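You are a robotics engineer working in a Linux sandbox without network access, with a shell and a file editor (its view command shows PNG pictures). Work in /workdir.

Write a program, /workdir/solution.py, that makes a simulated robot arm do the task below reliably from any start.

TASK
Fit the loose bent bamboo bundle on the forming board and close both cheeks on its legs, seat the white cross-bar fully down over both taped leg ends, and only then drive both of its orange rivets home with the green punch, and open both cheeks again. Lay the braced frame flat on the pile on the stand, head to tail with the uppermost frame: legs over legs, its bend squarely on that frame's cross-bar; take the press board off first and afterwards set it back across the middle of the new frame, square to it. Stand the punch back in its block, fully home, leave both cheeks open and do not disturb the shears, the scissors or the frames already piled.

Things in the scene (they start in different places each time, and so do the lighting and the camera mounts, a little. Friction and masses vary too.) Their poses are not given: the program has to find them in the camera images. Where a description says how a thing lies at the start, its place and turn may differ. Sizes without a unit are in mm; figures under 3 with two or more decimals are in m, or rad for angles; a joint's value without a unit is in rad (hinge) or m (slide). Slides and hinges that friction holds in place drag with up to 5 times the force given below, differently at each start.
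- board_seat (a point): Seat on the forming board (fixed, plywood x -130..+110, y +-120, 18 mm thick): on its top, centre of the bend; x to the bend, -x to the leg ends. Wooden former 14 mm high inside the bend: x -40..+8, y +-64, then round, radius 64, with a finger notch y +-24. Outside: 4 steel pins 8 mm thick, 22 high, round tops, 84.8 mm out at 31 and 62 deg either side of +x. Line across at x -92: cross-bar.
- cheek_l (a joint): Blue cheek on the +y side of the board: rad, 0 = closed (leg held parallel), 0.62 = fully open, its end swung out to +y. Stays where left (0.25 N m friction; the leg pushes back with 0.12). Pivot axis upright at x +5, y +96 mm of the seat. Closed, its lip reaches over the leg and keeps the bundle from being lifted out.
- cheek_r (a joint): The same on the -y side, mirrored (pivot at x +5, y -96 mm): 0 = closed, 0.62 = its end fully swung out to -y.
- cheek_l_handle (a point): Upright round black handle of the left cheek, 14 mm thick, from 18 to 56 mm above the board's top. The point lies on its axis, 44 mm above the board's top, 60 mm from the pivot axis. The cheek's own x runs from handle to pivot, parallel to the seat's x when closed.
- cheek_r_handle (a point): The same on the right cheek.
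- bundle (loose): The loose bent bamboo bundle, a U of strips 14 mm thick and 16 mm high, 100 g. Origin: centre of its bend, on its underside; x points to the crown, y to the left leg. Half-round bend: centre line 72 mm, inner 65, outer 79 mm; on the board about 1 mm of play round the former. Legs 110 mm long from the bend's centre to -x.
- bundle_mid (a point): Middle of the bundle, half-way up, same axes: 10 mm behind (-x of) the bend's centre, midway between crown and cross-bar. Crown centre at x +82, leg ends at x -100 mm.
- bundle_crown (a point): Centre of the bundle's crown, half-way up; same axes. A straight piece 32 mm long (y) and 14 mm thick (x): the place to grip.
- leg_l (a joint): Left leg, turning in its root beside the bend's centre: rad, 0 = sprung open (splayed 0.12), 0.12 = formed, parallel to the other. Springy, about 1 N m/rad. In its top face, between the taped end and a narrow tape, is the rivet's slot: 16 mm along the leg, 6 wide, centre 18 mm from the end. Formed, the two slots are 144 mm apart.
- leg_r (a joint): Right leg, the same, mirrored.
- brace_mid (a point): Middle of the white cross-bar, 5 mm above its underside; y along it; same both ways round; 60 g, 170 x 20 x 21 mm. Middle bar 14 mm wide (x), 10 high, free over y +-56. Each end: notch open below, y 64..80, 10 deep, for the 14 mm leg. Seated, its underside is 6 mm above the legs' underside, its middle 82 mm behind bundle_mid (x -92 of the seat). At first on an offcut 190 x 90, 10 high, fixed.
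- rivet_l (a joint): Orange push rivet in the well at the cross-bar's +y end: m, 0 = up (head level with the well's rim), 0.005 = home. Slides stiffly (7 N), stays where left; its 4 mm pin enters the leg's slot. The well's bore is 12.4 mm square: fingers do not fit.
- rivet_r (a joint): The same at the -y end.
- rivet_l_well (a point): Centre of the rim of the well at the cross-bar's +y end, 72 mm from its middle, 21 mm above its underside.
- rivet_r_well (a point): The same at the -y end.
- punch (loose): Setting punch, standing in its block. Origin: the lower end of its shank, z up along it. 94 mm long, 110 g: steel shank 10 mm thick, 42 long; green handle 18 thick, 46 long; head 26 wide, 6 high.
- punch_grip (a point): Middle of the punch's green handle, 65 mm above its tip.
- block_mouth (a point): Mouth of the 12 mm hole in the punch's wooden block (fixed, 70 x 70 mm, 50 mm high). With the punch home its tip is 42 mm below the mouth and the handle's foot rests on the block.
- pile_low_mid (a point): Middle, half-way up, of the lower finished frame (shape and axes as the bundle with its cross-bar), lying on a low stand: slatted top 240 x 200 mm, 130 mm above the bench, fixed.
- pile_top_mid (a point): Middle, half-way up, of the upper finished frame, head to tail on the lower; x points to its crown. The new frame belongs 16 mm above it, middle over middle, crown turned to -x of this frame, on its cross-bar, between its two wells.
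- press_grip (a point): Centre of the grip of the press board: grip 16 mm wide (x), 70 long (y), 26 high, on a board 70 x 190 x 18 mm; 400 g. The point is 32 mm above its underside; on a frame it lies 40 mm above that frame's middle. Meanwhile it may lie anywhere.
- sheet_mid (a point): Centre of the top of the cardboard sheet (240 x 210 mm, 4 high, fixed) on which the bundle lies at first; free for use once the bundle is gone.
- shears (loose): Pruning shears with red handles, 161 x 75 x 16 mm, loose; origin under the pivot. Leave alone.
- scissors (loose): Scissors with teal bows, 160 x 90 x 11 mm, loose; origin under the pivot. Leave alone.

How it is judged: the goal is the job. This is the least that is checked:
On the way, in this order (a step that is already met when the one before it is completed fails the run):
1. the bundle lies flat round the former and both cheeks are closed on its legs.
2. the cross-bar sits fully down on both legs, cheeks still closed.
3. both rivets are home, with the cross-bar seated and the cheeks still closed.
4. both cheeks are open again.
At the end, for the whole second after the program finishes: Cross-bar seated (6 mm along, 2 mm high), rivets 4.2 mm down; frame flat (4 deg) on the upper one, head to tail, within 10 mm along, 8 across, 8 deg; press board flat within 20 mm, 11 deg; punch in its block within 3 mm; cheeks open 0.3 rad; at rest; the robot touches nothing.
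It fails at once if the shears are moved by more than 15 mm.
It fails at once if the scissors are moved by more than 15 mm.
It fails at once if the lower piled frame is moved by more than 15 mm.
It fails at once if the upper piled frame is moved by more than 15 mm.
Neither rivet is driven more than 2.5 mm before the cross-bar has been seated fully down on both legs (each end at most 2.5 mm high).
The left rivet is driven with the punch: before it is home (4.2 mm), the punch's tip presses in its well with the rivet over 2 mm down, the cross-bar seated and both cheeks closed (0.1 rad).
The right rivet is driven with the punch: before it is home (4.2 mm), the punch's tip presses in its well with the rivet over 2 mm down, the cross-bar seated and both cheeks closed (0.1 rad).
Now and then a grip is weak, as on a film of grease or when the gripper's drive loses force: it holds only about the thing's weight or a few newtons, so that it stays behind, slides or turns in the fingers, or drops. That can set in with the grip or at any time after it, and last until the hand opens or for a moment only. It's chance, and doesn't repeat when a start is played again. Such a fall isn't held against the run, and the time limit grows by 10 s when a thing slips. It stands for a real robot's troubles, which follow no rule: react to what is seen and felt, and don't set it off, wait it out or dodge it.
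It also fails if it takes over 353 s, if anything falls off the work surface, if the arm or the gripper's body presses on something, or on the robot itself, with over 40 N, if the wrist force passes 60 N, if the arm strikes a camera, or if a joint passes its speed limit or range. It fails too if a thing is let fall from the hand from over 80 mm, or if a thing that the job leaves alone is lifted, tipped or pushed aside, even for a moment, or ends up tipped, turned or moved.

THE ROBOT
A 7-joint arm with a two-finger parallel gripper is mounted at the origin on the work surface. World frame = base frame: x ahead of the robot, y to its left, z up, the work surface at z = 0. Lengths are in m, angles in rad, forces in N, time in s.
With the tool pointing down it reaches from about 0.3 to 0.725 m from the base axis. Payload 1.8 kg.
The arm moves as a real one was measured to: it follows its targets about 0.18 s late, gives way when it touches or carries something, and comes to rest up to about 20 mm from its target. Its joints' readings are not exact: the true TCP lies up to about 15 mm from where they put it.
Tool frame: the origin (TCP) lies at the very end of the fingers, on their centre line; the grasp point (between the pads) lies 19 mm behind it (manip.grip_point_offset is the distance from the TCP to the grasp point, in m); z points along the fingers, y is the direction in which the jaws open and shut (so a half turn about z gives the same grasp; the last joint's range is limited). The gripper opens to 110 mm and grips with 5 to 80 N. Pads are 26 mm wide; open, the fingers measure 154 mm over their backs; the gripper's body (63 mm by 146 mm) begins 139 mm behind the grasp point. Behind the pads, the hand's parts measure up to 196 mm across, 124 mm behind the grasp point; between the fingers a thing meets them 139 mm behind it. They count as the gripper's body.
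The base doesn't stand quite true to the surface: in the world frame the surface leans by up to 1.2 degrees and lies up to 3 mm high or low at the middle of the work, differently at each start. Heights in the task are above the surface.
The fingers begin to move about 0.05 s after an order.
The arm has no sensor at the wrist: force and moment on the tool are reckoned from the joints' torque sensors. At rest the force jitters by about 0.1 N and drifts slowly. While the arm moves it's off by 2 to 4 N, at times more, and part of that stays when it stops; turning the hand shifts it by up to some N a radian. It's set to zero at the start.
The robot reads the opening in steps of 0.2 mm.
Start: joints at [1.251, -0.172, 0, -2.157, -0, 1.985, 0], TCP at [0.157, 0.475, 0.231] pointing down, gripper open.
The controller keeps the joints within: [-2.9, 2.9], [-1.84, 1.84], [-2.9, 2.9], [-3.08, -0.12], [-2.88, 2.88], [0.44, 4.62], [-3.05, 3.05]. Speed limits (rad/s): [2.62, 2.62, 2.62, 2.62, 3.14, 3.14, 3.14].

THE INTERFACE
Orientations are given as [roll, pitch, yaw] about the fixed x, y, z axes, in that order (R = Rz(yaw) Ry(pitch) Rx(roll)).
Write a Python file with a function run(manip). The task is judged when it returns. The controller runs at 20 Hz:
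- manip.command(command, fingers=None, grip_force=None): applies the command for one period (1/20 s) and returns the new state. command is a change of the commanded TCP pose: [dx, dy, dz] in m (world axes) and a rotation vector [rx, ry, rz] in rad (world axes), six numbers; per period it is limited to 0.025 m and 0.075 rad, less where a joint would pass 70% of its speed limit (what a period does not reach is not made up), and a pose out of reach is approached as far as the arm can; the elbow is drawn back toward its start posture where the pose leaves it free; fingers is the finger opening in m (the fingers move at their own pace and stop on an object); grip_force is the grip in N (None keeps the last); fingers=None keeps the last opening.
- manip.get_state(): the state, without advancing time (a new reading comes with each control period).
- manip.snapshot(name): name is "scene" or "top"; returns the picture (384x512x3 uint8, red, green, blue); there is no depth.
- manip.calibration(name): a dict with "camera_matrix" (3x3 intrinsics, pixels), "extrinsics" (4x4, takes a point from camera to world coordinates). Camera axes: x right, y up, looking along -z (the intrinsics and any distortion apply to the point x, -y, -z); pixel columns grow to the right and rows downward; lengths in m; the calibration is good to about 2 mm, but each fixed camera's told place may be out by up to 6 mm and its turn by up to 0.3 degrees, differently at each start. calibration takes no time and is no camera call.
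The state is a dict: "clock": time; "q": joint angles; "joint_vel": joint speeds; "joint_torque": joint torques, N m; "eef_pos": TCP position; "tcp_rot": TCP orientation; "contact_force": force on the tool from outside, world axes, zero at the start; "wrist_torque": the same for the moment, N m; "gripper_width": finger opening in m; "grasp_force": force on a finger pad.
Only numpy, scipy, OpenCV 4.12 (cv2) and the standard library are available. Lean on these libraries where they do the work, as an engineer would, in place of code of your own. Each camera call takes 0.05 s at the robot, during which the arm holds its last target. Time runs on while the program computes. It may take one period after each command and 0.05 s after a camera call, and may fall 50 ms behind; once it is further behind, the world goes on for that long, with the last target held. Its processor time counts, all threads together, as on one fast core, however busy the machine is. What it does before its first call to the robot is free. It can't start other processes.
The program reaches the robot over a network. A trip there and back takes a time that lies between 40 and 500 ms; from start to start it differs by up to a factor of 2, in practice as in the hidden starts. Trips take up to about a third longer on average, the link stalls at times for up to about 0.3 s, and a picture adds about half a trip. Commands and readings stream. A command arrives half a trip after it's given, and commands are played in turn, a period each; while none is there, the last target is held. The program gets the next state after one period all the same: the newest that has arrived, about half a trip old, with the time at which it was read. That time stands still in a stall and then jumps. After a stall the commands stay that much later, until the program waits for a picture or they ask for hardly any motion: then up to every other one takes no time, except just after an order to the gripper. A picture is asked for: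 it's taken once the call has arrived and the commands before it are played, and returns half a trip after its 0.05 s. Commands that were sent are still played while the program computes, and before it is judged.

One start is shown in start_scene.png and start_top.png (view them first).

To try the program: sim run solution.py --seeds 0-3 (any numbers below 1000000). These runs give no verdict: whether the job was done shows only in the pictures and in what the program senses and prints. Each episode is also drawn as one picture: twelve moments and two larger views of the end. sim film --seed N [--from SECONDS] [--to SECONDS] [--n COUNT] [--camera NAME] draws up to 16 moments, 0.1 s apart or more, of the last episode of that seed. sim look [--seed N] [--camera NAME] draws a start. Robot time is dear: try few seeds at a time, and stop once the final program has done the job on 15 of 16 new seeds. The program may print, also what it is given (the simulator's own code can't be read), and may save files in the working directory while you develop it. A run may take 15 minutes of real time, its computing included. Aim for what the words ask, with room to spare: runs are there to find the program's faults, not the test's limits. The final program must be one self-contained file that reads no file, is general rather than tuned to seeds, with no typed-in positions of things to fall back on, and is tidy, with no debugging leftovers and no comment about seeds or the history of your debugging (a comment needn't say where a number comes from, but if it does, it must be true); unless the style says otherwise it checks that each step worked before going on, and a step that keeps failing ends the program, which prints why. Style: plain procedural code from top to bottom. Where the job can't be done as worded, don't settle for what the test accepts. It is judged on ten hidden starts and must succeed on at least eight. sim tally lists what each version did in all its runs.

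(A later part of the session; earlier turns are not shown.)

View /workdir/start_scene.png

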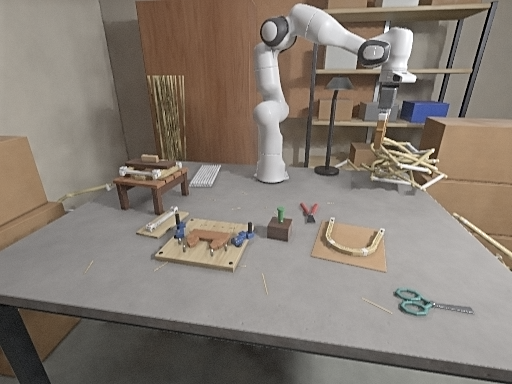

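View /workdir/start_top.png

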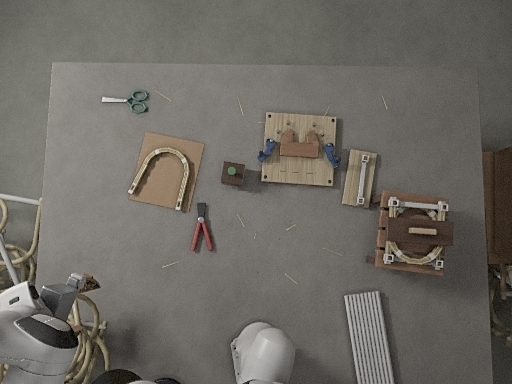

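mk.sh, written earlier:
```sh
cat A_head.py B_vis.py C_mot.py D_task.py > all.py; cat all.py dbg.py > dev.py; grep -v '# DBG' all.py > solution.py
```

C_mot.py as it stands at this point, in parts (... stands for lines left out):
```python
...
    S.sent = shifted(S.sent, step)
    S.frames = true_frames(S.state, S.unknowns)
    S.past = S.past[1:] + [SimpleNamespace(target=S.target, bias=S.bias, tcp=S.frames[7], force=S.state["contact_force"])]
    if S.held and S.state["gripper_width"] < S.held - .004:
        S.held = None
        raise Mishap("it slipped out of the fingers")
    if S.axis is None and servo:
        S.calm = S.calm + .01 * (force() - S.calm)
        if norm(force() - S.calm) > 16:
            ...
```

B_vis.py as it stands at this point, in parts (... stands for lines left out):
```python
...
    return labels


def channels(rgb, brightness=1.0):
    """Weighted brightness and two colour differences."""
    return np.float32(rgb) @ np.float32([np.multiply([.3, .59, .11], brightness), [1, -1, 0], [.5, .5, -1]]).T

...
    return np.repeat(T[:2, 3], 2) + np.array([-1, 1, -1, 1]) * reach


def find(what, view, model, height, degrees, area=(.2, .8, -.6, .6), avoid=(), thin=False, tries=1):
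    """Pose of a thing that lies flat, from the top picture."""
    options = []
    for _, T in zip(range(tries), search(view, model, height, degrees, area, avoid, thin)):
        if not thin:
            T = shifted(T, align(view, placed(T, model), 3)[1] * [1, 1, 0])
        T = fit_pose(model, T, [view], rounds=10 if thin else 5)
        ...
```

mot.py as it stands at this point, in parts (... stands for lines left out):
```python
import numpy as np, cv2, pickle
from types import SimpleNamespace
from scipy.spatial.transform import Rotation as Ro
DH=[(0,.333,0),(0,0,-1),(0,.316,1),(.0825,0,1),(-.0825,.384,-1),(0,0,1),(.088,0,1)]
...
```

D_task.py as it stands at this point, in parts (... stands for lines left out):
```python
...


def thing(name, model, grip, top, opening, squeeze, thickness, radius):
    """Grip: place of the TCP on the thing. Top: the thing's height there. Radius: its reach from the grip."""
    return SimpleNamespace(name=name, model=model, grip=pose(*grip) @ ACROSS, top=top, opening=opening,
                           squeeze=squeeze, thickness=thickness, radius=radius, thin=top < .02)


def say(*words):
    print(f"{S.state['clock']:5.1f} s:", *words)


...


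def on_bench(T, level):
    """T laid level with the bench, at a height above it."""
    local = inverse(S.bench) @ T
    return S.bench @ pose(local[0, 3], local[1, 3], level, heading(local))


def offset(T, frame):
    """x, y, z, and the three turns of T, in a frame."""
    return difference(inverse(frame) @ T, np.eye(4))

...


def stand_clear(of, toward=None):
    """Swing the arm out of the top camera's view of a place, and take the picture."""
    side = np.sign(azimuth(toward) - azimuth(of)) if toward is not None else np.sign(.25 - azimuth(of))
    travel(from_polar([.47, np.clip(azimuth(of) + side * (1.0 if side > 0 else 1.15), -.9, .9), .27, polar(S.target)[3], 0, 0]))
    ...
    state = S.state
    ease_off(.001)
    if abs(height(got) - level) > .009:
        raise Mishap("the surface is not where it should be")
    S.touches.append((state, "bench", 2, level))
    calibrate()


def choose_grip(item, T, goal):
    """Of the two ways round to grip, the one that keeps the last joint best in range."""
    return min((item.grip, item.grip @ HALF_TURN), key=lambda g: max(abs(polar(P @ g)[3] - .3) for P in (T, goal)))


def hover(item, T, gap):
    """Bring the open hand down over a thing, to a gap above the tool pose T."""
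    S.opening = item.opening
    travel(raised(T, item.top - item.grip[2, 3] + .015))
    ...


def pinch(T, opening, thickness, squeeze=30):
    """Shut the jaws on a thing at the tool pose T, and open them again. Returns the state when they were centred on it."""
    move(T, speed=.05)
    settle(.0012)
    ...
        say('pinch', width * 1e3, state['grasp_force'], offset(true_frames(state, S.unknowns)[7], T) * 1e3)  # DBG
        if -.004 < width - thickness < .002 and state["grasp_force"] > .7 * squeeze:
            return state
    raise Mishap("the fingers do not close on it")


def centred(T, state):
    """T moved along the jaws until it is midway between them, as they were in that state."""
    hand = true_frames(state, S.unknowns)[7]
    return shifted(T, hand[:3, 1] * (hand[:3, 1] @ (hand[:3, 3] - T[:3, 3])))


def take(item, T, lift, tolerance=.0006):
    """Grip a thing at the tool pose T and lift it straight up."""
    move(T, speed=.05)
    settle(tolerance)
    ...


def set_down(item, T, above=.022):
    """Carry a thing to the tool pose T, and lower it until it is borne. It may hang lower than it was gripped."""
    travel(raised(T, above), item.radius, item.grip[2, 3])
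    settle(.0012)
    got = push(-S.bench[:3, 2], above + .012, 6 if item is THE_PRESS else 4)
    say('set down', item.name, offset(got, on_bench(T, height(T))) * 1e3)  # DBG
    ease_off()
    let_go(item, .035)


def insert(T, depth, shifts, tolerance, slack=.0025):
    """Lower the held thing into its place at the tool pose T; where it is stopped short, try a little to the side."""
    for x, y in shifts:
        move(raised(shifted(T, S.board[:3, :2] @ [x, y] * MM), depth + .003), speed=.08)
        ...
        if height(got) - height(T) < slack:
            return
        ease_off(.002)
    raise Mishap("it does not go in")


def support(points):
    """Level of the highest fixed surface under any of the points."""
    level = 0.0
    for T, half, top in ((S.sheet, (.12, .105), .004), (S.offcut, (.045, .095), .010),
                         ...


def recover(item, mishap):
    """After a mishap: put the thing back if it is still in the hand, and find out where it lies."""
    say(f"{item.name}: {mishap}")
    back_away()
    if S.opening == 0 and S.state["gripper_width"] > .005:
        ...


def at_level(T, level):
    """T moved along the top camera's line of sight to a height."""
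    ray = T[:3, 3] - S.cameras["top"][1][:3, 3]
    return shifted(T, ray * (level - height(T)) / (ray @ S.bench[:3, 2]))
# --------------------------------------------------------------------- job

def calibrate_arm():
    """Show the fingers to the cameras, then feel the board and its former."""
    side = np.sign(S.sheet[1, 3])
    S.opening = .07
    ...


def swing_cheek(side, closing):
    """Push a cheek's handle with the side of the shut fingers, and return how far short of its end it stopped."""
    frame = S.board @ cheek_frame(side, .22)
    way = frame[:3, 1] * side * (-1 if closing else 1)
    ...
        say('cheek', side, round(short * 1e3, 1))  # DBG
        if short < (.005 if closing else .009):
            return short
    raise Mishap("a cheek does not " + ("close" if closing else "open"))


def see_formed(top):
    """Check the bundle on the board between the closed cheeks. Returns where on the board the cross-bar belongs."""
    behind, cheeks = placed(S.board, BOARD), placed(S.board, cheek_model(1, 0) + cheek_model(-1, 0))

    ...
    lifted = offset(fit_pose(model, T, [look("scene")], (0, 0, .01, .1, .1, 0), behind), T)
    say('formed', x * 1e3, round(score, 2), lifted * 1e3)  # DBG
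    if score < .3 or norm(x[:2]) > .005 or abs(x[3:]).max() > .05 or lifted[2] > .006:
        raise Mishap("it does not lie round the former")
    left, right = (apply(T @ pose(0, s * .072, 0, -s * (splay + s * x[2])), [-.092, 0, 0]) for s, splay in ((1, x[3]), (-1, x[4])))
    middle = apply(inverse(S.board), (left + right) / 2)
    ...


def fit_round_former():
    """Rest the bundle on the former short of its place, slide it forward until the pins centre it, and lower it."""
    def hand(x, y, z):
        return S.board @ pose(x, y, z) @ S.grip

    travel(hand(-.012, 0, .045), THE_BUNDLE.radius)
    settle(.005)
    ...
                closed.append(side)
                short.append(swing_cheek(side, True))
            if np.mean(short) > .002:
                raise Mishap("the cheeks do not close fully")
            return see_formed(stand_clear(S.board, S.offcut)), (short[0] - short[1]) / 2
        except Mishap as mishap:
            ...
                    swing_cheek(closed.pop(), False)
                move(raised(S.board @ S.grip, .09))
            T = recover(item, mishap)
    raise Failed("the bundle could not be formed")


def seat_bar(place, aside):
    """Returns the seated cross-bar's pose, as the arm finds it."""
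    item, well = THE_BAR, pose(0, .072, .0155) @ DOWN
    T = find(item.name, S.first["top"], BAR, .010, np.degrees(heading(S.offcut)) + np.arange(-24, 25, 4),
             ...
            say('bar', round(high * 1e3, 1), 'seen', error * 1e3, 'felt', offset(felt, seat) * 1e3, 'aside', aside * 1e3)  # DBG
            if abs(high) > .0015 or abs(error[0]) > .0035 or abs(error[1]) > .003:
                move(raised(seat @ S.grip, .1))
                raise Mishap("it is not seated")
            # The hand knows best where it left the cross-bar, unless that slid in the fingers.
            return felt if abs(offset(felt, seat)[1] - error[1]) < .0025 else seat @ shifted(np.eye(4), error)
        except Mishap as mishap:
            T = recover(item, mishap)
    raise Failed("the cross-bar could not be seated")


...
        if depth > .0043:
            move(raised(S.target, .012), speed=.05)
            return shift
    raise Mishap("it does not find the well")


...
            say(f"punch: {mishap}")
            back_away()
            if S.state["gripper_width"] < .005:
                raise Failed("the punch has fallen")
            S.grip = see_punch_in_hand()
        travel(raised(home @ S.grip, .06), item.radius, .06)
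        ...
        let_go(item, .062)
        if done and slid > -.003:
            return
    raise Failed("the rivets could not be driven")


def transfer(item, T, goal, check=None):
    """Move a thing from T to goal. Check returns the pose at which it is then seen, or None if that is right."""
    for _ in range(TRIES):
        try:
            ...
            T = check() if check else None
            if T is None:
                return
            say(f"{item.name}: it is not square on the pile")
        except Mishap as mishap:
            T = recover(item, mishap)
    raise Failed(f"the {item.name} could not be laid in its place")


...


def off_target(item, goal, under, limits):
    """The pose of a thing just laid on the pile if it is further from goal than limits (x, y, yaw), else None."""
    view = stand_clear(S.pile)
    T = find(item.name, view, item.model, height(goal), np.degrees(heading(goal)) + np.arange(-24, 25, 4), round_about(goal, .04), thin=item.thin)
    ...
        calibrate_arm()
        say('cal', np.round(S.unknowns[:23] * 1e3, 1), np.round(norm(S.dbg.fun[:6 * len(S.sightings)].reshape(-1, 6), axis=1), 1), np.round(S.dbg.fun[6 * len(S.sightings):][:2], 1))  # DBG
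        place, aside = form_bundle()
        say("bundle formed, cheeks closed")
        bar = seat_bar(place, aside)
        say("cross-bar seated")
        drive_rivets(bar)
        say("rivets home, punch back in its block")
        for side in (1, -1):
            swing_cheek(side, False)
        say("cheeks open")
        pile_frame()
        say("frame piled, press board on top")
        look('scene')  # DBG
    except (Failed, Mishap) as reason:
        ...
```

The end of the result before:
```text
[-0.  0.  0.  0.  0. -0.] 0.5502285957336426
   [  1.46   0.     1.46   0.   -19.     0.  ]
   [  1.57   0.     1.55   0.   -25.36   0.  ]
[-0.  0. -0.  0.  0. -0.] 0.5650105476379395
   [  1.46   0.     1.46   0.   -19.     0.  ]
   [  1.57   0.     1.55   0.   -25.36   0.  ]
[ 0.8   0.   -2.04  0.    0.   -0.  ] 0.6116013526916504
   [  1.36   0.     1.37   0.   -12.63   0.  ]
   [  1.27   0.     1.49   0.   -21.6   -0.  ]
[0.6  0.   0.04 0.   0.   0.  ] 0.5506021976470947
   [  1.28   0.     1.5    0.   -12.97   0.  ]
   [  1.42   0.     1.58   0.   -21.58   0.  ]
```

```bash
cd /workdir && python3 - <<'E'
s=open('C_mot.py').read()
s=s.replace('''    if S.held and S.state["gripper_width"] < S.held - .004:
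        S.held = None
        raise Mishap("it slipped out of the fingers")
''','''    if S.held:
        S.load = S.frames[7] @ inverse(S.grip)
        if abs(S.state["gripper_width"] - S.held) > .0025:
            raise Mishap("it slips in the fingers")
''')
open('C_mot.py','w').write(s)

s=open('B_vis.py').read()
s=s.replace('''def find(what, view, model, height, degrees,''','''def find(what, view, model, heights, degrees,''')
s=s.replace('''    for _, T in zip(range(tries), search(view, model, height, degrees, area, avoid, thin)):
''','''    for T in [T for level in np.unique(heights) for T in islice(search(view, model, level, degrees, area, avoid, thin), tries)]:
''').replace('"""Pose of a thing that lies flat, from the top picture."""','"""Pose of a thing that lies flat at one of the heights, from the top picture."""')
open('B_vis.py','w').write(s)
s=open('A_head.py').read()
s=s.replace("from types import","from itertools import islice\nfrom types import")
open('A_head.py','w').write(s)
E
cat > D_task.py <<'E'
# ---------------------------------------------------------------- handling

TRIES = 4
ACROSS = pose(yaw=np.pi / 2) @ DOWN  # tool pointing down with its jaws along x
HALF_TURN = pose(yaw=np.pi)


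def thing(name, model, grip, top, opening, squeeze, thickness, radius):
    """Grip: place of the TCP on the thing. Top: the thing's height there. Radius: its reach from the grip."""
    return SimpleNamespace(name=name, model=model, grip=pose(*grip) @ ACROSS, top=top, opening=opening,
                           squeeze=squeeze, thickness=thickness, radius=radius, thin=top < .02)


THE_BUNDLE = thing("bundle", BUNDLE, (.072, 0, .0015), .016, .040, 70, .014, .17)
THE_FRAME = thing("frame", FRAME, (.072, 0, .0015), .016, .038, 80, .014, .19)
THE_BAR = thing("cross-bar", BAR, (0, 0, .001), .010, .046, 70, .014, .09)
THE_PUNCH = thing("punch", PUNCH, (0, 0, .046), .094, .050, 80, .018, .03)
THE_PRESS = thing("press board", PRESS, (0, 0, .023), .045, .050, 70, .016, .10)


def say(*words):
    print(f"{S.state['clock']:5.1f} s:", *words)


def height(T):
    return (inverse(S.bench) @ T)[2, 3]


def on_bench(T, level):
    """T laid level with the bench, at a height above it."""
    local = inverse(S.bench) @ T
    return S.bench @ pose(local[0, 3], local[1, 3], level, heading(local))


def at_level(T, level):
    """T moved along the top camera's line of sight to a height."""
    ray = T[:3, 3] - S.cameras["top"][1][:3, 3]
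    return shifted(T, ray * (level - height(T)) / (ray @ S.bench[:3, 2]))


def offset(T, frame):
    """x, y, z, and the three turns of T, in a frame."""
    return difference(inverse(frame) @ T, np.eye(4))


def azimuth(T):
    return np.arctan2(T[1, 3], T[0, 3])


def as_felt(T):
    """A pose from the camera, corrected by what the arm has felt of its sideways error."""
    return shifted(T, [0, S.aside + S.stretch * (T[1, 3] - S.board[1, 3]), 0])


def stand_clear(of, toward=None):
    """Swing the arm out of the top camera's view of a place, and take the picture."""
    side = np.sign(azimuth(toward) - azimuth(of)) if toward is not None else np.sign(.25 - azimuth(of))
    travel(from_polar([.47, np.clip(azimuth(of) + side * (1.0 if side > 0 else 1.15), -.9, .9), .27, polar(S.target)[3], 0, 0]))
    rest(4)
    return look("top")


def touch(level, newtons=3.5, leeway=.009):
    """Lower the fingertips onto a surface that is expected at a level. Returns their height and the state there."""
    settle(.002)
    got, state = push(-UP, height(S.target) - level + leeway + .002, newtons), S.state
    say('touch', round((height(got) - level) * 1e3, 1))  # DBG
    ease_off(.001)
    if abs(height(got) - level) > leeway:
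        raise Mishap("the surface is not where it should be")
    return height(got), state


def learn_level(level):
    """Touch a surface at a known level, and let the calibration learn from it."""
    S.touches.append((touch(level)[1], "bench", 2, level))
    calibrate()


def choose_grip(item, *poses):
    """Of the two ways round to grip, the one that keeps the last joint best in range."""
    return min((item.grip, item.grip @ HALF_TURN), key=lambda g: max(abs(polar(T @ g)[3] - .3) for T in poses))


def hover(item, T, gap):
    """Bring the open hand down over a thing, to a gap above the tool pose T."""
    S.opening = item.opening
    travel(raised(T, item.top - item.grip[2, 3] + .015))
    settle(.004)
    move(raised(T, gap), speed=.12)


def clasp(opening, thickness, squeeze):
    """Shut the jaws on a thing; if the grip feels weak, open them and grip anew. Returns the state with them shut."""
    for _ in range(TRIES):
        jaws(0, min(squeeze, 15))
        width = jaws(0, squeeze)
        say('clasp', round(width * 1e3, 1), round(S.state['grasp_force']), offset(tcp(), S.target) * 1e3)  # DBG
        if -.009 < width - thickness < .003 and S.state["grasp_force"] > .75 * squeeze:
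            return S.state
        say("the grip is not firm")
        jaws(opening)
    raise Mishap("the fingers do not close on it")


def pinch(T, opening, thickness, squeeze=30):
    """Shut the jaws on a thing at the tool pose T, and open them again. Returns the state when they were centred on it."""
    move(T, speed=.05)
    settle(.0012)
    state = clasp(opening, thickness, squeeze)
    jaws(opening)
    return state


def centred(T, state):
    """T moved along the jaws until it is midway between them, as they were in that state."""
    hand = true_frames(state, S.unknowns)[7]
    return shifted(T, hand[:3, 1] * (hand[:3, 1] @ (hand[:3, 3] - T[:3, 3])))


def take(item, T, lift, tolerance=.0006):
    """Grip a thing at the tool pose T and lift it straight up."""
    move(T, speed=.05)
    settle(tolerance)
    width = clasp(item.opening, item.thickness, item.squeeze)["gripper_width"]
    S.grip = S.grip @ pose(*offset(tcp(), T)[:3] * [1, 0, 1])
    S.held, S.taken_at = width, tcp()
    move(raised(T, lift), speed=.07)


def let_go(item, rise):
    S.held = None
    jaws(item.opening)
    S.calm = force()
    move(raised(S.target, rise), speed=.15)


def set_down(item, T, above=.022):
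    """Carry a thing to the tool pose T, and lower it until it is borne. It may hang lower than it was gripped."""
    travel(raised(T, above), item.radius, item.grip[2, 3])
    settle(.0012)
    got = push(-S.bench[:3, 2], above + .012, 6 if item is THE_PRESS else 4)  # DBG
    say('set down', item.name, offset(got, T) * 1e3)  # DBG
    push(-S.bench[:3, 2], above + .012, 6 if item is THE_PRESS else 4) if 0 else 0
    ease_off()
    let_go(item, .035)


def insert(T, depth, shifts, tolerance, slack=.0025):
    """Lower the held thing into its place at the tool pose T; where it is stopped short, try a little to the side."""
    for x, y in shifts:
        move(raised(shifted(T, S.board[:3, :2] @ [x, y] * MM), depth + .003), speed=.08)
        settle(tolerance)
        got = push(-S.bench[:3, 2], depth + .009 + slack, 5, .025)
        say('insert', np.array((x, y)), offset(got, S.board)[:3] * 1e3 - offset(T, S.board)[:3] * 1e3)  # DBG
        if height(got) - height(T) < slack:
            return
        ease_off(.002)
    raise Mishap("it does not go in")


def support(points):
    """Level of the highest fixed surface under any of the points."""
    level = 0.0
    for T, half, top in ((S.sheet, (.12, .105), .004), (S.offcut, (.045, .095), .010),
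                         (S.board @ pose(-.010), (.12, .12), .018), (S.pile, (.10, .085), .162)):
        if (abs(apply(inverse(T), points)[:, :2]) < half).all(1).any():
            level = max(level, top)
    return level


def stop(item, mishap):
    say(f"{item.name}: {mishap}")
    back_away()


def recover(item):
    """After a mishap: put the thing back if it is still in the hand, and find out where it lies."""
    if S.opening == 0 and S.state["gripper_width"] > .004:
        S.load = S.taken_at @ inverse(S.grip)
        set_down(item, S.taken_at, .03)
    top, scene = stand_clear(S.load), look("scene")
    avoid = [(S.pile, .13)] if item in (THE_BUNDLE, THE_BAR) else []
    T = find(item.name, top, item.model, (.006, support(S.load[None, :3, 3])), np.degrees(heading(S.load)) + np.arange(-70, 71, 5),
             round_about(S.load, .16), avoid, item.thin, 2)
    T = at_level(T, support(apply(T, corners_of(item.model))))
    long_y, long_x = np.ptp(corners_of(item.model), axis=0)[1::-1] > .1
    T = fit_pose(item.model, T, [top, scene], (.02, .02, .008, .08 * long_y, .08 * long_x, .3))
    say('refound', T[:3, 3], offset(T, on_bench(T, 0)) * 1e3)  # DBG
    if norm(offset(T, on_bench(T, 0))[3:5]) < .04:
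        T = on_bench(T, height(T))
    S.opening, S.squeeze, S.load = 0, 20, T
    crest = shifted(as_felt(T) @ choose_grip(item, T), T[:3, 2] * (item.top - item.grip[2, 3]))
    travel(raised(crest, .022))
    T = at_level(T, height(T) + touch(height(crest), leeway=.018)[0] - height(crest))
    move(raised(S.target, .02))
    return fit_pose(item.model, T, [top])


# --------------------------------------------------------------------- job

def calibrate_arm():
    """Show the fingers to the cameras, then feel the board and its former."""
    side = np.sign(S.sheet[1, 3])
    S.opening, S.aside, S.stretch = .07, 0.0, 0.0
    shows = [(pose(.73, .26, .30, 1.57, (-.37, -.4)), ["top"]), (pose(.73, -.26, .30, 1.3, (.37, -.4)), ["top"]),
             (pose(.66, -.04, .15, 0), ["scene"]), (pose(.66, .04, .15, 1.57), ["scene"]),
             (pose(.32, 0, .14, 1.57, (-.6 * side, 0)), ["top", "scene"]), (pose(.40, 0, .11, .6), ["scene"])]
    for i, (T, cameras) in enumerate(shows):
        move(T @ DOWN)
        rest(10)
        for name in cameras:
            sight_fingers(name, 9 if i < 3 else 4)
        if i in (2, 5):
            calibrate()
    former = pose(-.016) @ ACROSS
    S.opening = .075
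    travel(raised(S.board @ former, .028))
    settle(.005)
    move(raised(S.board @ former, .011), speed=.1)
    learn_level(.018)
    S.touches.append((pinch(raised(S.board @ former, .002), .075, .048), "board", 0, -.016))
    calibrate()
    move(raised(S.board @ former, .035), speed=.2)


def swing_cheek(side, closing):
    """Push a cheek's handle with the side of the shut fingers, and return how far short of its end it stopped."""
    frame = S.board @ cheek_frame(side, .22)
    way = frame[:3, 1] * side * (-1 if closing else 1)
    start, end = ((S.board @ cheek_frame(side, a) @ pose(-.060, 0, .028))[:3, 3] - way * .020 for a in ((.62, 0) if closing else (0, .58)))
    T = frame @ ACROSS
    T[:3, 3] = start - way * .005
    S.opening, S.squeeze = 0, 40
    for newtons in (29, 36, 42):
        travel(raised(T, .036))
        settle(.004)
        move(T, speed=.15)
        got = push(way, (end - T[:3, 3]) @ way + (.012 if closing else -.002), newtons, .045)
        ease_off(.005)
        move(raised(S.target, .036), speed=.2)
        short = (end - got[:3, 3]) @ way
        say('cheek', side, round(short * 1e3, 1))  # DBG
        if short < (.005 if closing else .008):
            return short
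    raise Mishap("a cheek does not " + ("close" if closing else "open"))


def fit_round_former():
    """Rest the bundle on the former short of its place, slide it forward until the pins centre it, and lower it.

    Returns how far to the left the hand had to go.
    """
    def hand(x, y, z):
        return S.board @ pose(x, y, z) @ S.grip

    travel(hand(-.012, 0, .045), THE_BUNDLE.radius)
    settle(.005)
    insert(hand(-.012, 0, .014), .008, [(0, 0), (-3, 4), (-3, -4)], .002)
    ease_off(.001)
    y = offset(S.target @ inverse(S.grip), S.board)[1]
    for _ in range(3):
        got = offset(push(S.board[:3, 0], .024, 10, .025, steer=0) @ inverse(S.grip), S.board)
        ease_off(.001)
        say('pins', got * 1e3)  # DBG
        slid = got[1] - y
        y = got[1] + np.clip(.5 * slid, -.001, .001)
        if abs(slid) < .0025 and got[0] > -.002:
            break
        move(hand(got[0] - .004, y, .015), speed=.05)
        settle(.0015)
    insert(hand(got[0] - .001, y, 0), .013, [(0, 0), (0, 1.4), (0, -1.4), (-1.4, 0), (0, 2.8), (0, -2.8)], .0008, .004)
    ease_off()
    return offset(S.load, S.board)[1]


def see_formed(top):
    """Check the bundle on the board between the closed cheeks. Returns where on the board the cross-bar belongs."""
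    behind, cheeks = placed(S.board, BOARD), placed(S.board, cheek_model(1, 0) + cheek_model(-1, 0))

    def build(x):
        return behind + placed(S.board @ pose(x[0], x[1], 0, x[2]), bundle_model(x[3] + x[2], x[4] - x[2])) + cheeks

    x = fit(build, [.0012, .0012, .012, .012, .012], [.004, .004, .04, .02, .02], [top])[0]
    T, model = S.board @ pose(x[0], x[1], 0, x[2]), bundle_model(x[3] + x[2], x[4] - x[2])
    score = align(top, placed(T, model), 0, True)[0]
    lifted = offset(fit_pose(model, T, [look("scene")], (0, 0, .01, .1, .1, 0), behind), T)
    say('formed', x * 1e3, round(score, 2), lifted * 1e3)  # DBG
    if score < .3 or norm(x[:2]) > .005 or abs(x[3:]).max() > .05 or lifted[2] > .006:
        raise Mishap("it does not lie round the former")
    left, right = (apply(T @ pose(0, s * .072, 0, -s * (splay + s * x[2])), [-.092, 0, 0]) for s, splay in ((1, x[3]), (-1, x[4])))
    middle = apply(inverse(S.board), (left + right) / 2)
    return pose(middle[0], .5 * middle[1], .006, .7 * x[2])


def form_bundle():
    """Returns the cross-bar's place, from the board."""
    item, closed = THE_BUNDLE, {}
    T = S.load = find(item.name, S.first["top"], BUNDLE, .004, range(-48, 49, 6), round_about(S.sheet, .07), thin=True)
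    for attempt in range(TRIES):
        try:
            for side in list(closed):
                swing_cheek(side, False)
                del closed[side]
            T = recover(item) if attempt else T
            S.grip = choose_grip(item, T, S.board)
            hover(item, T @ S.grip, .007)
            if attempt == 0:
                learn_level(.004)
                T = on_bench(fit_pose(BUNDLE, at_level(T, .004), [S.first["top"]]), .004)
            take(item, T @ S.grip, .025)
            sideways = fit_round_former()
            let_go(item, .025)
            for side in (1, -1):
                closed[side] = None
                closed[side] = swing_cheek(side, True)
            if closed[1] + closed[-1] > .005:
                raise Mishap("the cheeks do not close fully")
            place = see_formed(stand_clear(S.board, S.offcut))
            # The cheeks' stops tell the arm's sideways error at the board, the pins how that changes across the bench.
            across = T[1, 3] - S.board[1, 3]
            S.aside, S.stretch = (closed[1] - closed[-1]) / 2, np.clip(-sideways * across / (across ** 2 + .01), -.02, .02)
            say('aside', S.aside * 1e3, 'stretch', S.stretch)  # DBG
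            return place
        except Mishap as mishap:
            stop(item, mishap)
    raise Failed("the bundle could not be formed")


def seat_bar(place):
    """Returns the seated cross-bar's pose, as the arm finds it."""
    item, well = THE_BAR, pose(0, .072, .0155) @ DOWN
    T = S.load = find(item.name, S.first["top"], BAR, .010, np.degrees(heading(S.offcut)) + np.arange(-24, 25, 4),
                      round_about(S.offcut, .035), thin=True, tries=3)
    for attempt in range(TRIES):
        try:
            T = recover(item) if attempt else T
            T = min((T, T @ HALF_TURN), key=lambda P: abs(polar(P @ item.grip)[3] - 1.1))
            S.grip = item.grip
            hover(item, as_felt(T) @ well, .002)
            if attempt == 0:
                learn_level(.020)  # one finger lands on the middle bar
                T = on_bench(fit_pose(BAR, at_level(T, .010), [S.first["top"]]), .010)
            # A pinch on one well fixes the cross-bar lengthwise, the grip on its middle crosswise.
            T = centred(as_felt(T) @ well, pinch(as_felt(T) @ well, item.opening, .020)) @ inverse(well)
            move(raised(T @ well, .018), raised(T @ S.grip, .033))
            settle(.005)
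            take(item, T @ S.grip, .02, .0004)
            seat = as_felt(S.board @ place)
            travel(raised(seat @ S.grip, .03), item.radius)
            insert(seat @ S.grip, .010, [(0, y) for y in (0, 1.4, -1.4, 2.8, -2.8, 4.2, -4.2)], .0005)
            ease_off()
            felt = on_bench(S.load, .024)
            let_go(item, .018)
            jaws(0, 20)
            high = touch(.034, 8)[0] - .034
            view = stand_clear(S.board, S.block)
            seen = fit_pose(BAR, S.board @ place, [view], around=placed(S.board, BOARD + bundle_model(0, 0)))
            error = offset(seen, S.board @ place)
            say('bar', round(high * 1e3, 1), 'seen', error * 1e3, 'felt', offset(felt, seat) * 1e3)  # DBG
            if abs(high) > .0025 or abs(error[0]) + .072 * abs(error[5]) > .0045 or abs(error[1]) > .003:
                raise Mishap("it is not seated")
            # The hand knows best where it left the cross-bar, unless that slid in the fingers.
            return raised(felt if abs(offset(felt, seat)[1] - error[1]) < .0025 else as_felt(seen), high)
        except Mishap as mishap:
            stop(item, mishap)
    raise Failed("the cross-bar could not be seated")


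# Shifts in mm along the legs and outward. Pressing on a well's outer rim can tip the cross-bar, so inward comes first.
SEARCH = [(0, 0), (1.8, 0), (-1.8, 0), (0, -1.7), (1.8, -1.7), (-1.8, -1.7), (0, 1.5), (3.6, 0), (-3.6, 0), (1.8, 1.5), (-1.8, 1.5)]


def press_rivet(rim):
    """Press down with the punch until nothing gives any more. Returns how far below the rim its tip got."""
    for _ in range(3):
        first = push(-UP, height(tcp()) - height(rim) + .008, 2.5, .008)
        if height(first) - height(rim) > .003:
            raise Mishap("it stops above the well")
        push(-UP, .0048, 38, .035, dither=0, steer=np.inf)
        rest(LAG)
        say('   loaded', offset(tcp(), S.board)[:3] * 1e3 - offset(rim, S.board)[:3] * 1e3, force())  # DBG
        ease_off()
        moved, depth = height(first) - height(tcp()), height(rim) - height(tcp())
        say('rivet', offset(first, S.board)[:3] * 1e3 - offset(rim, S.board)[:3] * 1e3, offset(tcp(), S.board)[:3] * 1e3 - offset(rim, S.board)[:3] * 1e3, round(moved * 1e3, 1))  # DBG
        if moved > .0063 or depth > .008:
            raise Mishap("it slides in the fingers")
        if not .001 < moved < .0046:
            break
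    return max(moved, depth)


def drive_rivet(rim, side, lead):
    """Drive a rivet home; rim is the tool pose with the punch's tip on its well. Returns the shift that found the bore."""
    travel(raised(rim, .015), THE_PUNCH.radius, .046)
    for shift in np.multiply(SEARCH, [1, side]) + lead:
        move(raised(shifted(rim, S.board[:3, :2] @ shift * MM), .002), speed=.05)
        settle(.0003)
        if press_rivet(rim) > .0036:
            move(raised(S.target, .014), speed=.05)
            return shift
    raise Mishap("it does not find the well")


def see_punch_in_hand():
    """How the punch sits in the fingers, which hold it by its head: it can slide along the pads and swing between them."""
    eye, spot = S.cameras["scene"][1][:3, 3], on_bench(S.board @ pose(-.03), .15)[:3, 3]
    travel(pose(*spot, np.arctan2(*(eye - spot)[1::-1])) @ ACROSS, THE_PUNCH.radius, .07)
    rest(12)
    view, hand = look("scene"), S.frames[7]
    fingers = finger_model(S.state["gripper_width"], apply(inverse(hand), eye))

    def hung(x):
        return inverse(PUNCH_GRIP) @ pose(x[0], 0, .091 + x[1], 0, (0, x[2])) @ pose(z=-.091)

    def build(x, punch=PUNCH):
        return placed(hand @ pose(x[3], 0, x[4]), fingers[:2] + placed(hung(x), punch) + fingers[2:])

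    guesses = [np.array([0, z, swing, 0, 0]) for z in np.arange(-.036, .017, .004) for swing in np.arange(-.3, .31, .025)]
    guess = max(guesses, key=lambda x: align(view, build(x, [prism(disc(4), 0, 42, "dark")]), 1, True)[0])
    x = fit(lambda x: build(guess + x), [.0012, .0012, .015, .0012, .0012], [.001, .005, .05, .003, .003], [view])[0]
    say('in hand', (guess + x) * 1e3)  # DBG
    return inverse(hung(guess + x))


PUNCH_GRIP = pose(z=.046) @ DOWN  # jaws along the cross-bar, so that the tip cannot swing outward


def drive_rivets(bar):
    item, lead = THE_PUNCH, (0, 0)
    home = as_felt(on_bench(S.block @ pose(yaw=heading(S.board) - heading(S.block)), .008))
    hover(item, home @ item.grip, .004)
    home = on_bench(home, touch(.050)[0] - .042)
    for attempt in range(TRIES):
        S.grip, done = PUNCH_GRIP, False
        if attempt:
            hover(item, home @ item.grip, .004)
        # A pinch fixes the punch one way, the grip the other way.
        home = centred(home, pinch(home @ item.grip, item.opening, item.thickness, item.squeeze))
        move(home @ S.grip)
        try:
            take(item, home @ S.grip, .052, .0005)
            home = on_bench(S.taken_at @ inverse(S.grip), height(home))
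            for side in np.array([1, -1]) * np.sign(S.block[1, 3] - S.board[1, 3]):
                lead = drive_rivet(bar @ pose(0, side * .072, .021) @ S.grip, side, lead)
            done = True
        except Mishap as mishap:
            stop(item, mishap)
            if S.state["gripper_width"] < .005:
                raise Failed("the punch has fallen")
            S.grip = see_punch_in_hand()
        S.held = None
        travel(raised(home @ S.grip, .06), item.radius, .06)
        insert(home @ S.grip, .044, [(.8 * x, .8 * y) for x, y in SEARCH], .0005, .02)
        # Where the handle's foot lands shows whether the punch kept its place in the fingers.
        slid = height(S.taken_at) - height(tcp())
        say('slid', slid * 1e3)  # DBG
        ease_off()
        let_go(item, .062)
        if done and slid < .002:
            return
    raise Failed("the rivets could not be driven")


def transfer(item, T, goal, check=None):
    """Move a thing from T to goal. Check returns the pose at which it is then seen, or None if that is right."""
    for _ in range(TRIES):
        try:
            T = S.load = recover(item) if T is None else T
            S.grip = choose_grip(item, T, goal)
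            hover(item, as_felt(T) @ S.grip, .004)
            take(item, as_felt(T) @ S.grip, .03, .001)
            set_down(item, as_felt(goal) @ S.grip)
            T = check() if check else None
            if T is None:
                return
            say(f"{item.name}: it is not square on the pile")
        except Mishap as mishap:
            stop(item, mishap)
            T = None
    raise Failed(f"the {item.name} could not be laid in its place")


def see_pile(view):
    """Poses of the lower and upper piled frames. Only its colours tell the pile from one turned end for end."""
    options, tinted = [], SimpleNamespace(**{**vars(view), "brightness": .15})
    for turn in (0, np.pi):
        T = on_bench(at_level(S.pile, .146), .146) @ pose(yaw=turn) @ pose(.010)
        T = shifted(T, align(view, placed(T, PILE), 4)[1] * [1, 1, 0])

        def both(x):
            return T @ inverse(NEXT_FRAME) @ pose(x[0], x[1], 0, x[2]), T @ pose(x[3], x[4], 0, x[5])

        frames = both(fit(lambda x: [part for P in both(x) for part in placed(P, FRAME)],
                          [.0012, .0012, .012] * 2, [.01, .01, .1] * 2, [view])[0])
        options.append((align(tinted, [part for P in frames for part in placed(P, FRAME)], 0)[0], frames))
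    say('pile', np.round([o[0] for o in options], 2))  # DBG
    return max(options, key=lambda option: option[0])[1]


def off_target(item, goal, under, limits):
    """The pose of a thing just laid on the pile if it is further from goal than limits (x, y, yaw), else None."""
    view = stand_clear(S.pile)
    T = find(item.name, view, item.model, height(goal), np.degrees(heading(goal)) + np.arange(-24, 25, 4), round_about(goal, .04), thin=item.thin)
    T = fit_pose(item.model, T, [view], around=under)
    say('laid', item.name, offset(T, goal) * 1e3)  # DBG
    return T if (abs(offset(T, goal)[[0, 1, 5]]) > limits).any() else None


def pile_frame():
    press = find("press board", S.first["top"], PRESS, .162, np.degrees(heading(S.pile)) + np.arange(-15, 16, 5), round_about(S.pile, .04))
    press = fit_pose(PRESS, press, [S.first["top"]])
    parked = on_bench(S.sheet @ pose(yaw=wrap(heading(press) - heading(S.sheet), np.pi)), .004)
    transfer(THE_PRESS, press, parked)
    view = stand_clear(S.board, S.sheet)
    lower, upper = see_pile(view)
    goal, pile = upper @ NEXT_FRAME, placed(lower, FRAME) + placed(upper, FRAME)
    frame = fit_pose(FRAME, S.board, [view], around=placed(S.board, BOARD))
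    say('frame', offset(frame, S.board) * 1e3)  # DBG
    transfer(THE_FRAME, frame, goal, lambda: off_target(THE_FRAME, goal, pile, (.005, .0045, .07)))
    middle = goal @ PRESS_SEAT
    middle = middle @ pose(yaw=np.pi * round(wrap(heading(parked) - heading(middle)) / np.pi))
    transfer(THE_PRESS, parked, middle, lambda: off_target(THE_PRESS, middle, pile + placed(goal, FRAME), (.009, .009, .09)))


def run(manip):
    cv2.setNumThreads(1)
    S.manip = manip
    try:
        survey()
        start_arm()
        calibrate_arm()
        say('cal', np.round(S.unknowns[:23] * 1e3, 1), np.round(norm(S.dbg.fun[:6 * len(S.sightings)].reshape(-1, 6), axis=1), 1), np.round(S.dbg.fun[6 * len(S.sightings):][:2], 1))  # DBG
        place = form_bundle()
        say("bundle formed, cheeks closed")
        bar = seat_bar(place)
        say("cross-bar seated")
        drive_rivets(bar)
        say("rivets home, punch back in its block")
        for side in (1, -1):
            swing_cheek(side, False)
        say("cheeks open")
        pile_frame()
        say("frame piled, press board on top")
        look('scene')  # DBG
    except (Failed, Mishap) as reason:
        print("Stopped:", reason)
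E
python3 - <<'E'
s=open('/workdir/D_task.py').read()
s=s.replace('''    got = push(-S.bench[:3, 2], above + .012, 6 if item is THE_PRESS else 4)  # DBG
    say('set down', item.name, offset(got, T) * 1e3)  # DBG
    push(-S.bench[:3, 2], above + .012, 6 if item is THE_PRESS else 4) if 0 else 0
''','''    push(-S.bench[:3, 2], above + .012, 6 if item is THE_PRESS else 4)
    say('set down', item.name, offset(tcp(), T) * 1e3)  # DBG
''')
open('/workdir/D_task.py','w').write(s)
s=open('/workdir/C_mot.py').read()
import re
s=re.sub(r"    print\('   settle.*# DBG\n","    if _ > 70: print('   settle %.1f'%(_*.05),np.round(error*1e3,1))  # DBG\n",s)
s=re.sub(r"    print\('   push.*# DBG\n","",s)
open('/workdir/C_mot.py','w').write(s)
E
sh mk.sh; time sim run dev.py --seeds 3-4
```

```text
seed 3: ran (252.27 s, 5.61 s of it while the program computed)
  peaks (forces smoothed over 0.04 s; joint_speed as a share of its limit): {'wrist_N': 35.17, 'joint_speed': 0.49}
  printed:
    log 32752
    punch [0.81] forming board [0.9] pile [0.63] sheet [0.89] offcut [0.64]  23.7 s: touch 3.8
     26.1 s: clasp 45.8 30 [-0.46  2.54  0.86 -5.16 -0.91  0.37]
     27.4 s: cal [  2.   13.1  -0.3   6.5  13.  -16.8  -0.3   3.5  -0.9   0.3  -0.8   3.1  -1.4  -1.    2.2  -4.1   1.5  -4.3   1.9   0.1   2.6 -14.3  -0.2] [2.7 1.4 1.7 3.5 1.  1.  1.8 1.8 3.3 2.  1.7] [0.5 0.5]
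    bundle [0.81]  33.0 s: touch -0.6
     37.6 s: clasp 11.3 71 [ 0.07  0.33 -0.07 -0.72 -0.79 -0.25]
     43.6 s: insert [0 0] [-0.16  0.26  0.95]
     48.5 s: pins [ 2.41  2.2  17.16 -2.3  26.8  -8.77]
     51.1 s: insert [0 0] [-0.49 -0.14  1.12]
     62.4 s: cheek 1 -2.3
     71.6 s: cheek -1 -1.4
     74.7 s: formed [ 0.86  0.68 19.92 -3.62  0.01] 0.75 [ 0.    0.   -0.66  1.54 -1.68 -0.  ]
     74.7 s: aside -0.4422838916017638 stretch 0.008743792751088985
     74.7 s: bundle formed, cheeks closed
    cross-bar [0.71 0.4  0.72]  81.2 s: touch 0.0
     84.9 s: clasp 17.2 30 [ 0.21  0.28 -0.28 -1.85 -1.11  1.17]
       settle 4.5 [-1.1 -0.5 -0.7 -1.3  3.2  0.3]
     95.9 s: clasp 10.9 70 [-0.92  0.74 -0.66 -2.17 -2.11  0.63]
    104.9 s: insert [0 0] [-1.74  0.28 -1.89]
    109.9 s: touch -0.7
    113.6 s: bar -0.7 seen [-2.84  1.    0.   -0.   -0.   -0.58] felt [-1.44  0.29 -0.   -0.   -0.   -2.06]
    113.6 s: cross-bar seated
    119.8 s: touch 1.3
    124.0 s: clasp 18.1 80 [-0.37  0.49 -0.2   0.38  0.26 -1.83]
    129.8 s: clasp 18.1 80 [-0.51 -0.21  0.13  1.26  1.2  -3.89]
       settle 3.6 [-0.1  0.1  0.   0.  -0.  -1. ]
    139.9 s:    loaded [ 0.3  -0.06 -5.97] [-1.15 -1.54 18.85]
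    141.2 s: rivet [-0.58 -0.    0.87] [-1.99  0.22 -4.71] 5.6
       settle 3.9 [ 0.1  0.2  0.4  0.4 -0.3 -0.2]
    150.9 s:    loaded [ 0.29  0.05 -5.8 ] [-1.26 -3.69 19.59]
    152.2 s: rivet [0.43 0.22 0.78] [-1.49 -0.35 -4.47] 5.2
    160.2 s: insert [0. 0.] [-1.34  0.61 41.6 ]
    167.3 s: insert [1.44 0.  ] [-0.15  0.11 -0.29]
    167.3 s: slid 0.29264977396388503
    169.6 s: rivets home, punch back in its block
    177.4 s: cheek 1 -0.1
    184.9 s: cheek -1 1.7
    184.9 s: cheeks open
    press board [0.82] 192.2 s: clasp 13.6 70 [-0.37  0.18  0.52 -3.87 -2.28 -0.19]
    200.5 s: set down press board [ 0.39 -0.27  2.39 -3.45 -1.59  1.34]
    204.5 s: pile [0.8  0.86]
    204.5 s: frame [-1.26  0.88  0.   -0.   -0.    8.89]
    213.3 s: clasp 11.3 80 [-0.18  0.56 -0.07 -0.43 -1.49 -0.62]
    221.2 s: set down frame [-2.64 -3.71 -1.2   6.39 -5.66  8.28]
    frame [0.75] 226.8 s: laid frame [-4.01 -2.    0.   -0.   -0.   -2.22]
    235.4 s: clasp 13.6 70 [-0.65 -0.16  0.13 -0.24  2.61  2.56]
    244.6 s: set down press board [-2.88 -2.76 -2.49  1.01 -1.37 -1.28]
    press board [0.81] 250.1 s: laid press board [-2.38 -2.29  0.08  0.   -0.    5.81]
    250.1 s: frame piled, press board on top
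seed 4: ran (270.22 s, 4.65 s of it while the program computed)
  peaks (forces smoothed over 0.04 s; joint_speed as a share of its limit): {'wrist_N': 46.03, 'joint_speed': 0.47}
  printed:
    log 34485
    punch [0.82] forming board [0.88] pile [0.7] sheet [0.81] offcut [0.74]  23.0 s: touch 4.9
     25.4 s: clasp 45.8 30 [-0.32  1.03  0.3  -5.74  0.67 -2.11]
     26.6 s: cal [-14.1  12.5  15.1   5.9   5.9 -11.9  -1.4  -0.7  -0.7  -4.7  -5.9  -3.8  -0.8   3.8  -1.7  -0.7  -0.2  -4.9   3.6   3.9  -8.4  11.2   0.4] [4.2 1.3 2.1 2.3 1.3 1.5 2.  2.2 2.6 8.9 1.9] [1.2 0.2]
    bundle [0.85]  32.7 s: touch 2.2
     37.2 s: clasp 11.5 68 [-0.28 -0.84 -0.6  -1.    0.42  0.14]
     44.5 s: insert [0 0] [-0.4  -0.08 -0.12]
     48.9 s: pins [ 1.6  -2.6  15.73 -1.27 23.42  3.98]
     53.6 s: pins [ 1.66 -3.6  16.8  -0.63 28.21 -1.53]
     56.9 s: insert [0 0] [-0.84 -0.19 -0.06]
     67.7 s: cheek 1 -0.4
     77.5 s: cheek -1 -0.7
     80.1 s: formed [  1.84   0.88  37.95 -13.76   1.05] 0.73 [ 0.    0.   -0.21 -0.91 -4.35  0.  ]
     80.1 s: aside 0.13831101370044652 stretch 0.00812528360372428
     80.1 s: bundle formed, cheeks closed
    cross-bar [0.73 0.74 0.73]  90.3 s: touch -1.7
     94.5 s: clasp 16.1 18 [ 0.29 -1.02  0.28  1.39 -1.21  0.7 ]
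     94.5 s: the grip is not firm
     96.3 s: clasp 14.1 30 [ 0.3  -1.04  0.23  1.47 -1.2   0.7 ]
    104.1 s: clasp 6.8 70 [ 0.48  0.29 -0.18 -2.04  1.9   1.11]
    112.4 s: insert [0 0] [-1.21  0.19  9.26]
    116.3 s: insert [0.  1.4] [-0.05  1.71  9.26]
    122.2 s: insert [ 0.  -1.4] [-2.24 -1.45 -0.63]
    127.5 s: touch -0.6
    131.0 s: bar -0.6 seen [ -1.76   1.16   0.    -0.     0.   -13.29] felt [-1.41 -1.45 -0.   -0.    0.   -0.4 ]
    131.0 s: cross-bar seated
    136.9 s: touch 0.4
    140.4 s: clasp 12.9 80 [ 0.32  0.69 -0.58  1.    0.15  0.35]
    147.7 s: clasp 12.9 80 [-0.13 -0.28 -0.08  2.29 -1.67  0.07]
    157.6 s:    loaded [ 0.29  0.09 -4.64] [ 0.49  4.64 24.31]
    158.9 s: rivet [0.15 0.   1.29] [-0.21  0.16 -3.88] 5.2
       settle 3.6 [-0.   0.1  0.5  0.1 -0.8 -0.1]
    169.0 s:    loaded [-0.21 -0.08 -1.68] [-1.49  6.09 44.33]
    170.9 s: rivet [-0.27  0.22  1.49] [-0.34  0.07  0.79] 0.7
       settle 3.6 [-0.2 -0.2  0.1 -0.  -0.3  0.2]
    178.2 s:    loaded [ 2.69 -0.55 -5.62] [-0.77  2.64 37.63]
    179.9 s: rivet [1.68 0.15 1.36] [ 1.67 -1.1  -3.92] 5.3
    190.4 s: insert [0. 0.] [-1.22 -0.21  0.1 ]
    190.4 s: slid -0.09843450448289437
    192.9 s: rivets home, punch back in its block
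    201.5 s: cheek 1 1.6
    210.2 s: cheek -1 1.9
    210.2 s: cheeks open
    press board [0.86] 215.7 s: clasp 12.2 70 [ 0.37  0.37  0.19 -0.06  4.54  1.22]
    225.3 s: set down press board [-3.71 -4.74  1.29  3.9  -3.96 -1.41]
    229.3 s: pile [0.76 0.85]
    229.3 s: frame [ 0.1   1.13  0.   -0.   -0.   11.64]
    236.5 s: clasp 8.4 80 [-0.04  0.78  0.51 -0.73  5.06 -5.25]
    244.2 s: set down frame [ 0.87 -2.04 -0.42  1.81 -0.2  -2.58]
    frame [0.65] 248.9 s: laid frame [-0.17  3.22  0.    0.   -0.   -5.82]
    254.6 s: clasp 12.0 70 [ 0.33  0.29  0.23 -5.68 -6.65  2.36]
    263.1 s: set down press board [ 1.4  -0.26 -1.02 -5.36 -2.74 -0.55]
    press board [0.85] 268.1 s: laid press board [ 0.81 -2.94  0.01  0.   -0.    3.69]
    268.1 s: frame piled, press board on top
seed 3 drawn, picture: /workdir/pics/film_37_3.png
seed 4 drawn, picture: /workdir/pics/film_37_4.png
2 run

real	9m43.836s
user	0m0.055s
sys	0m0.011s
```

View /workdir/pics/film_37_3.png

View /workdir/pics/film_37_4.png

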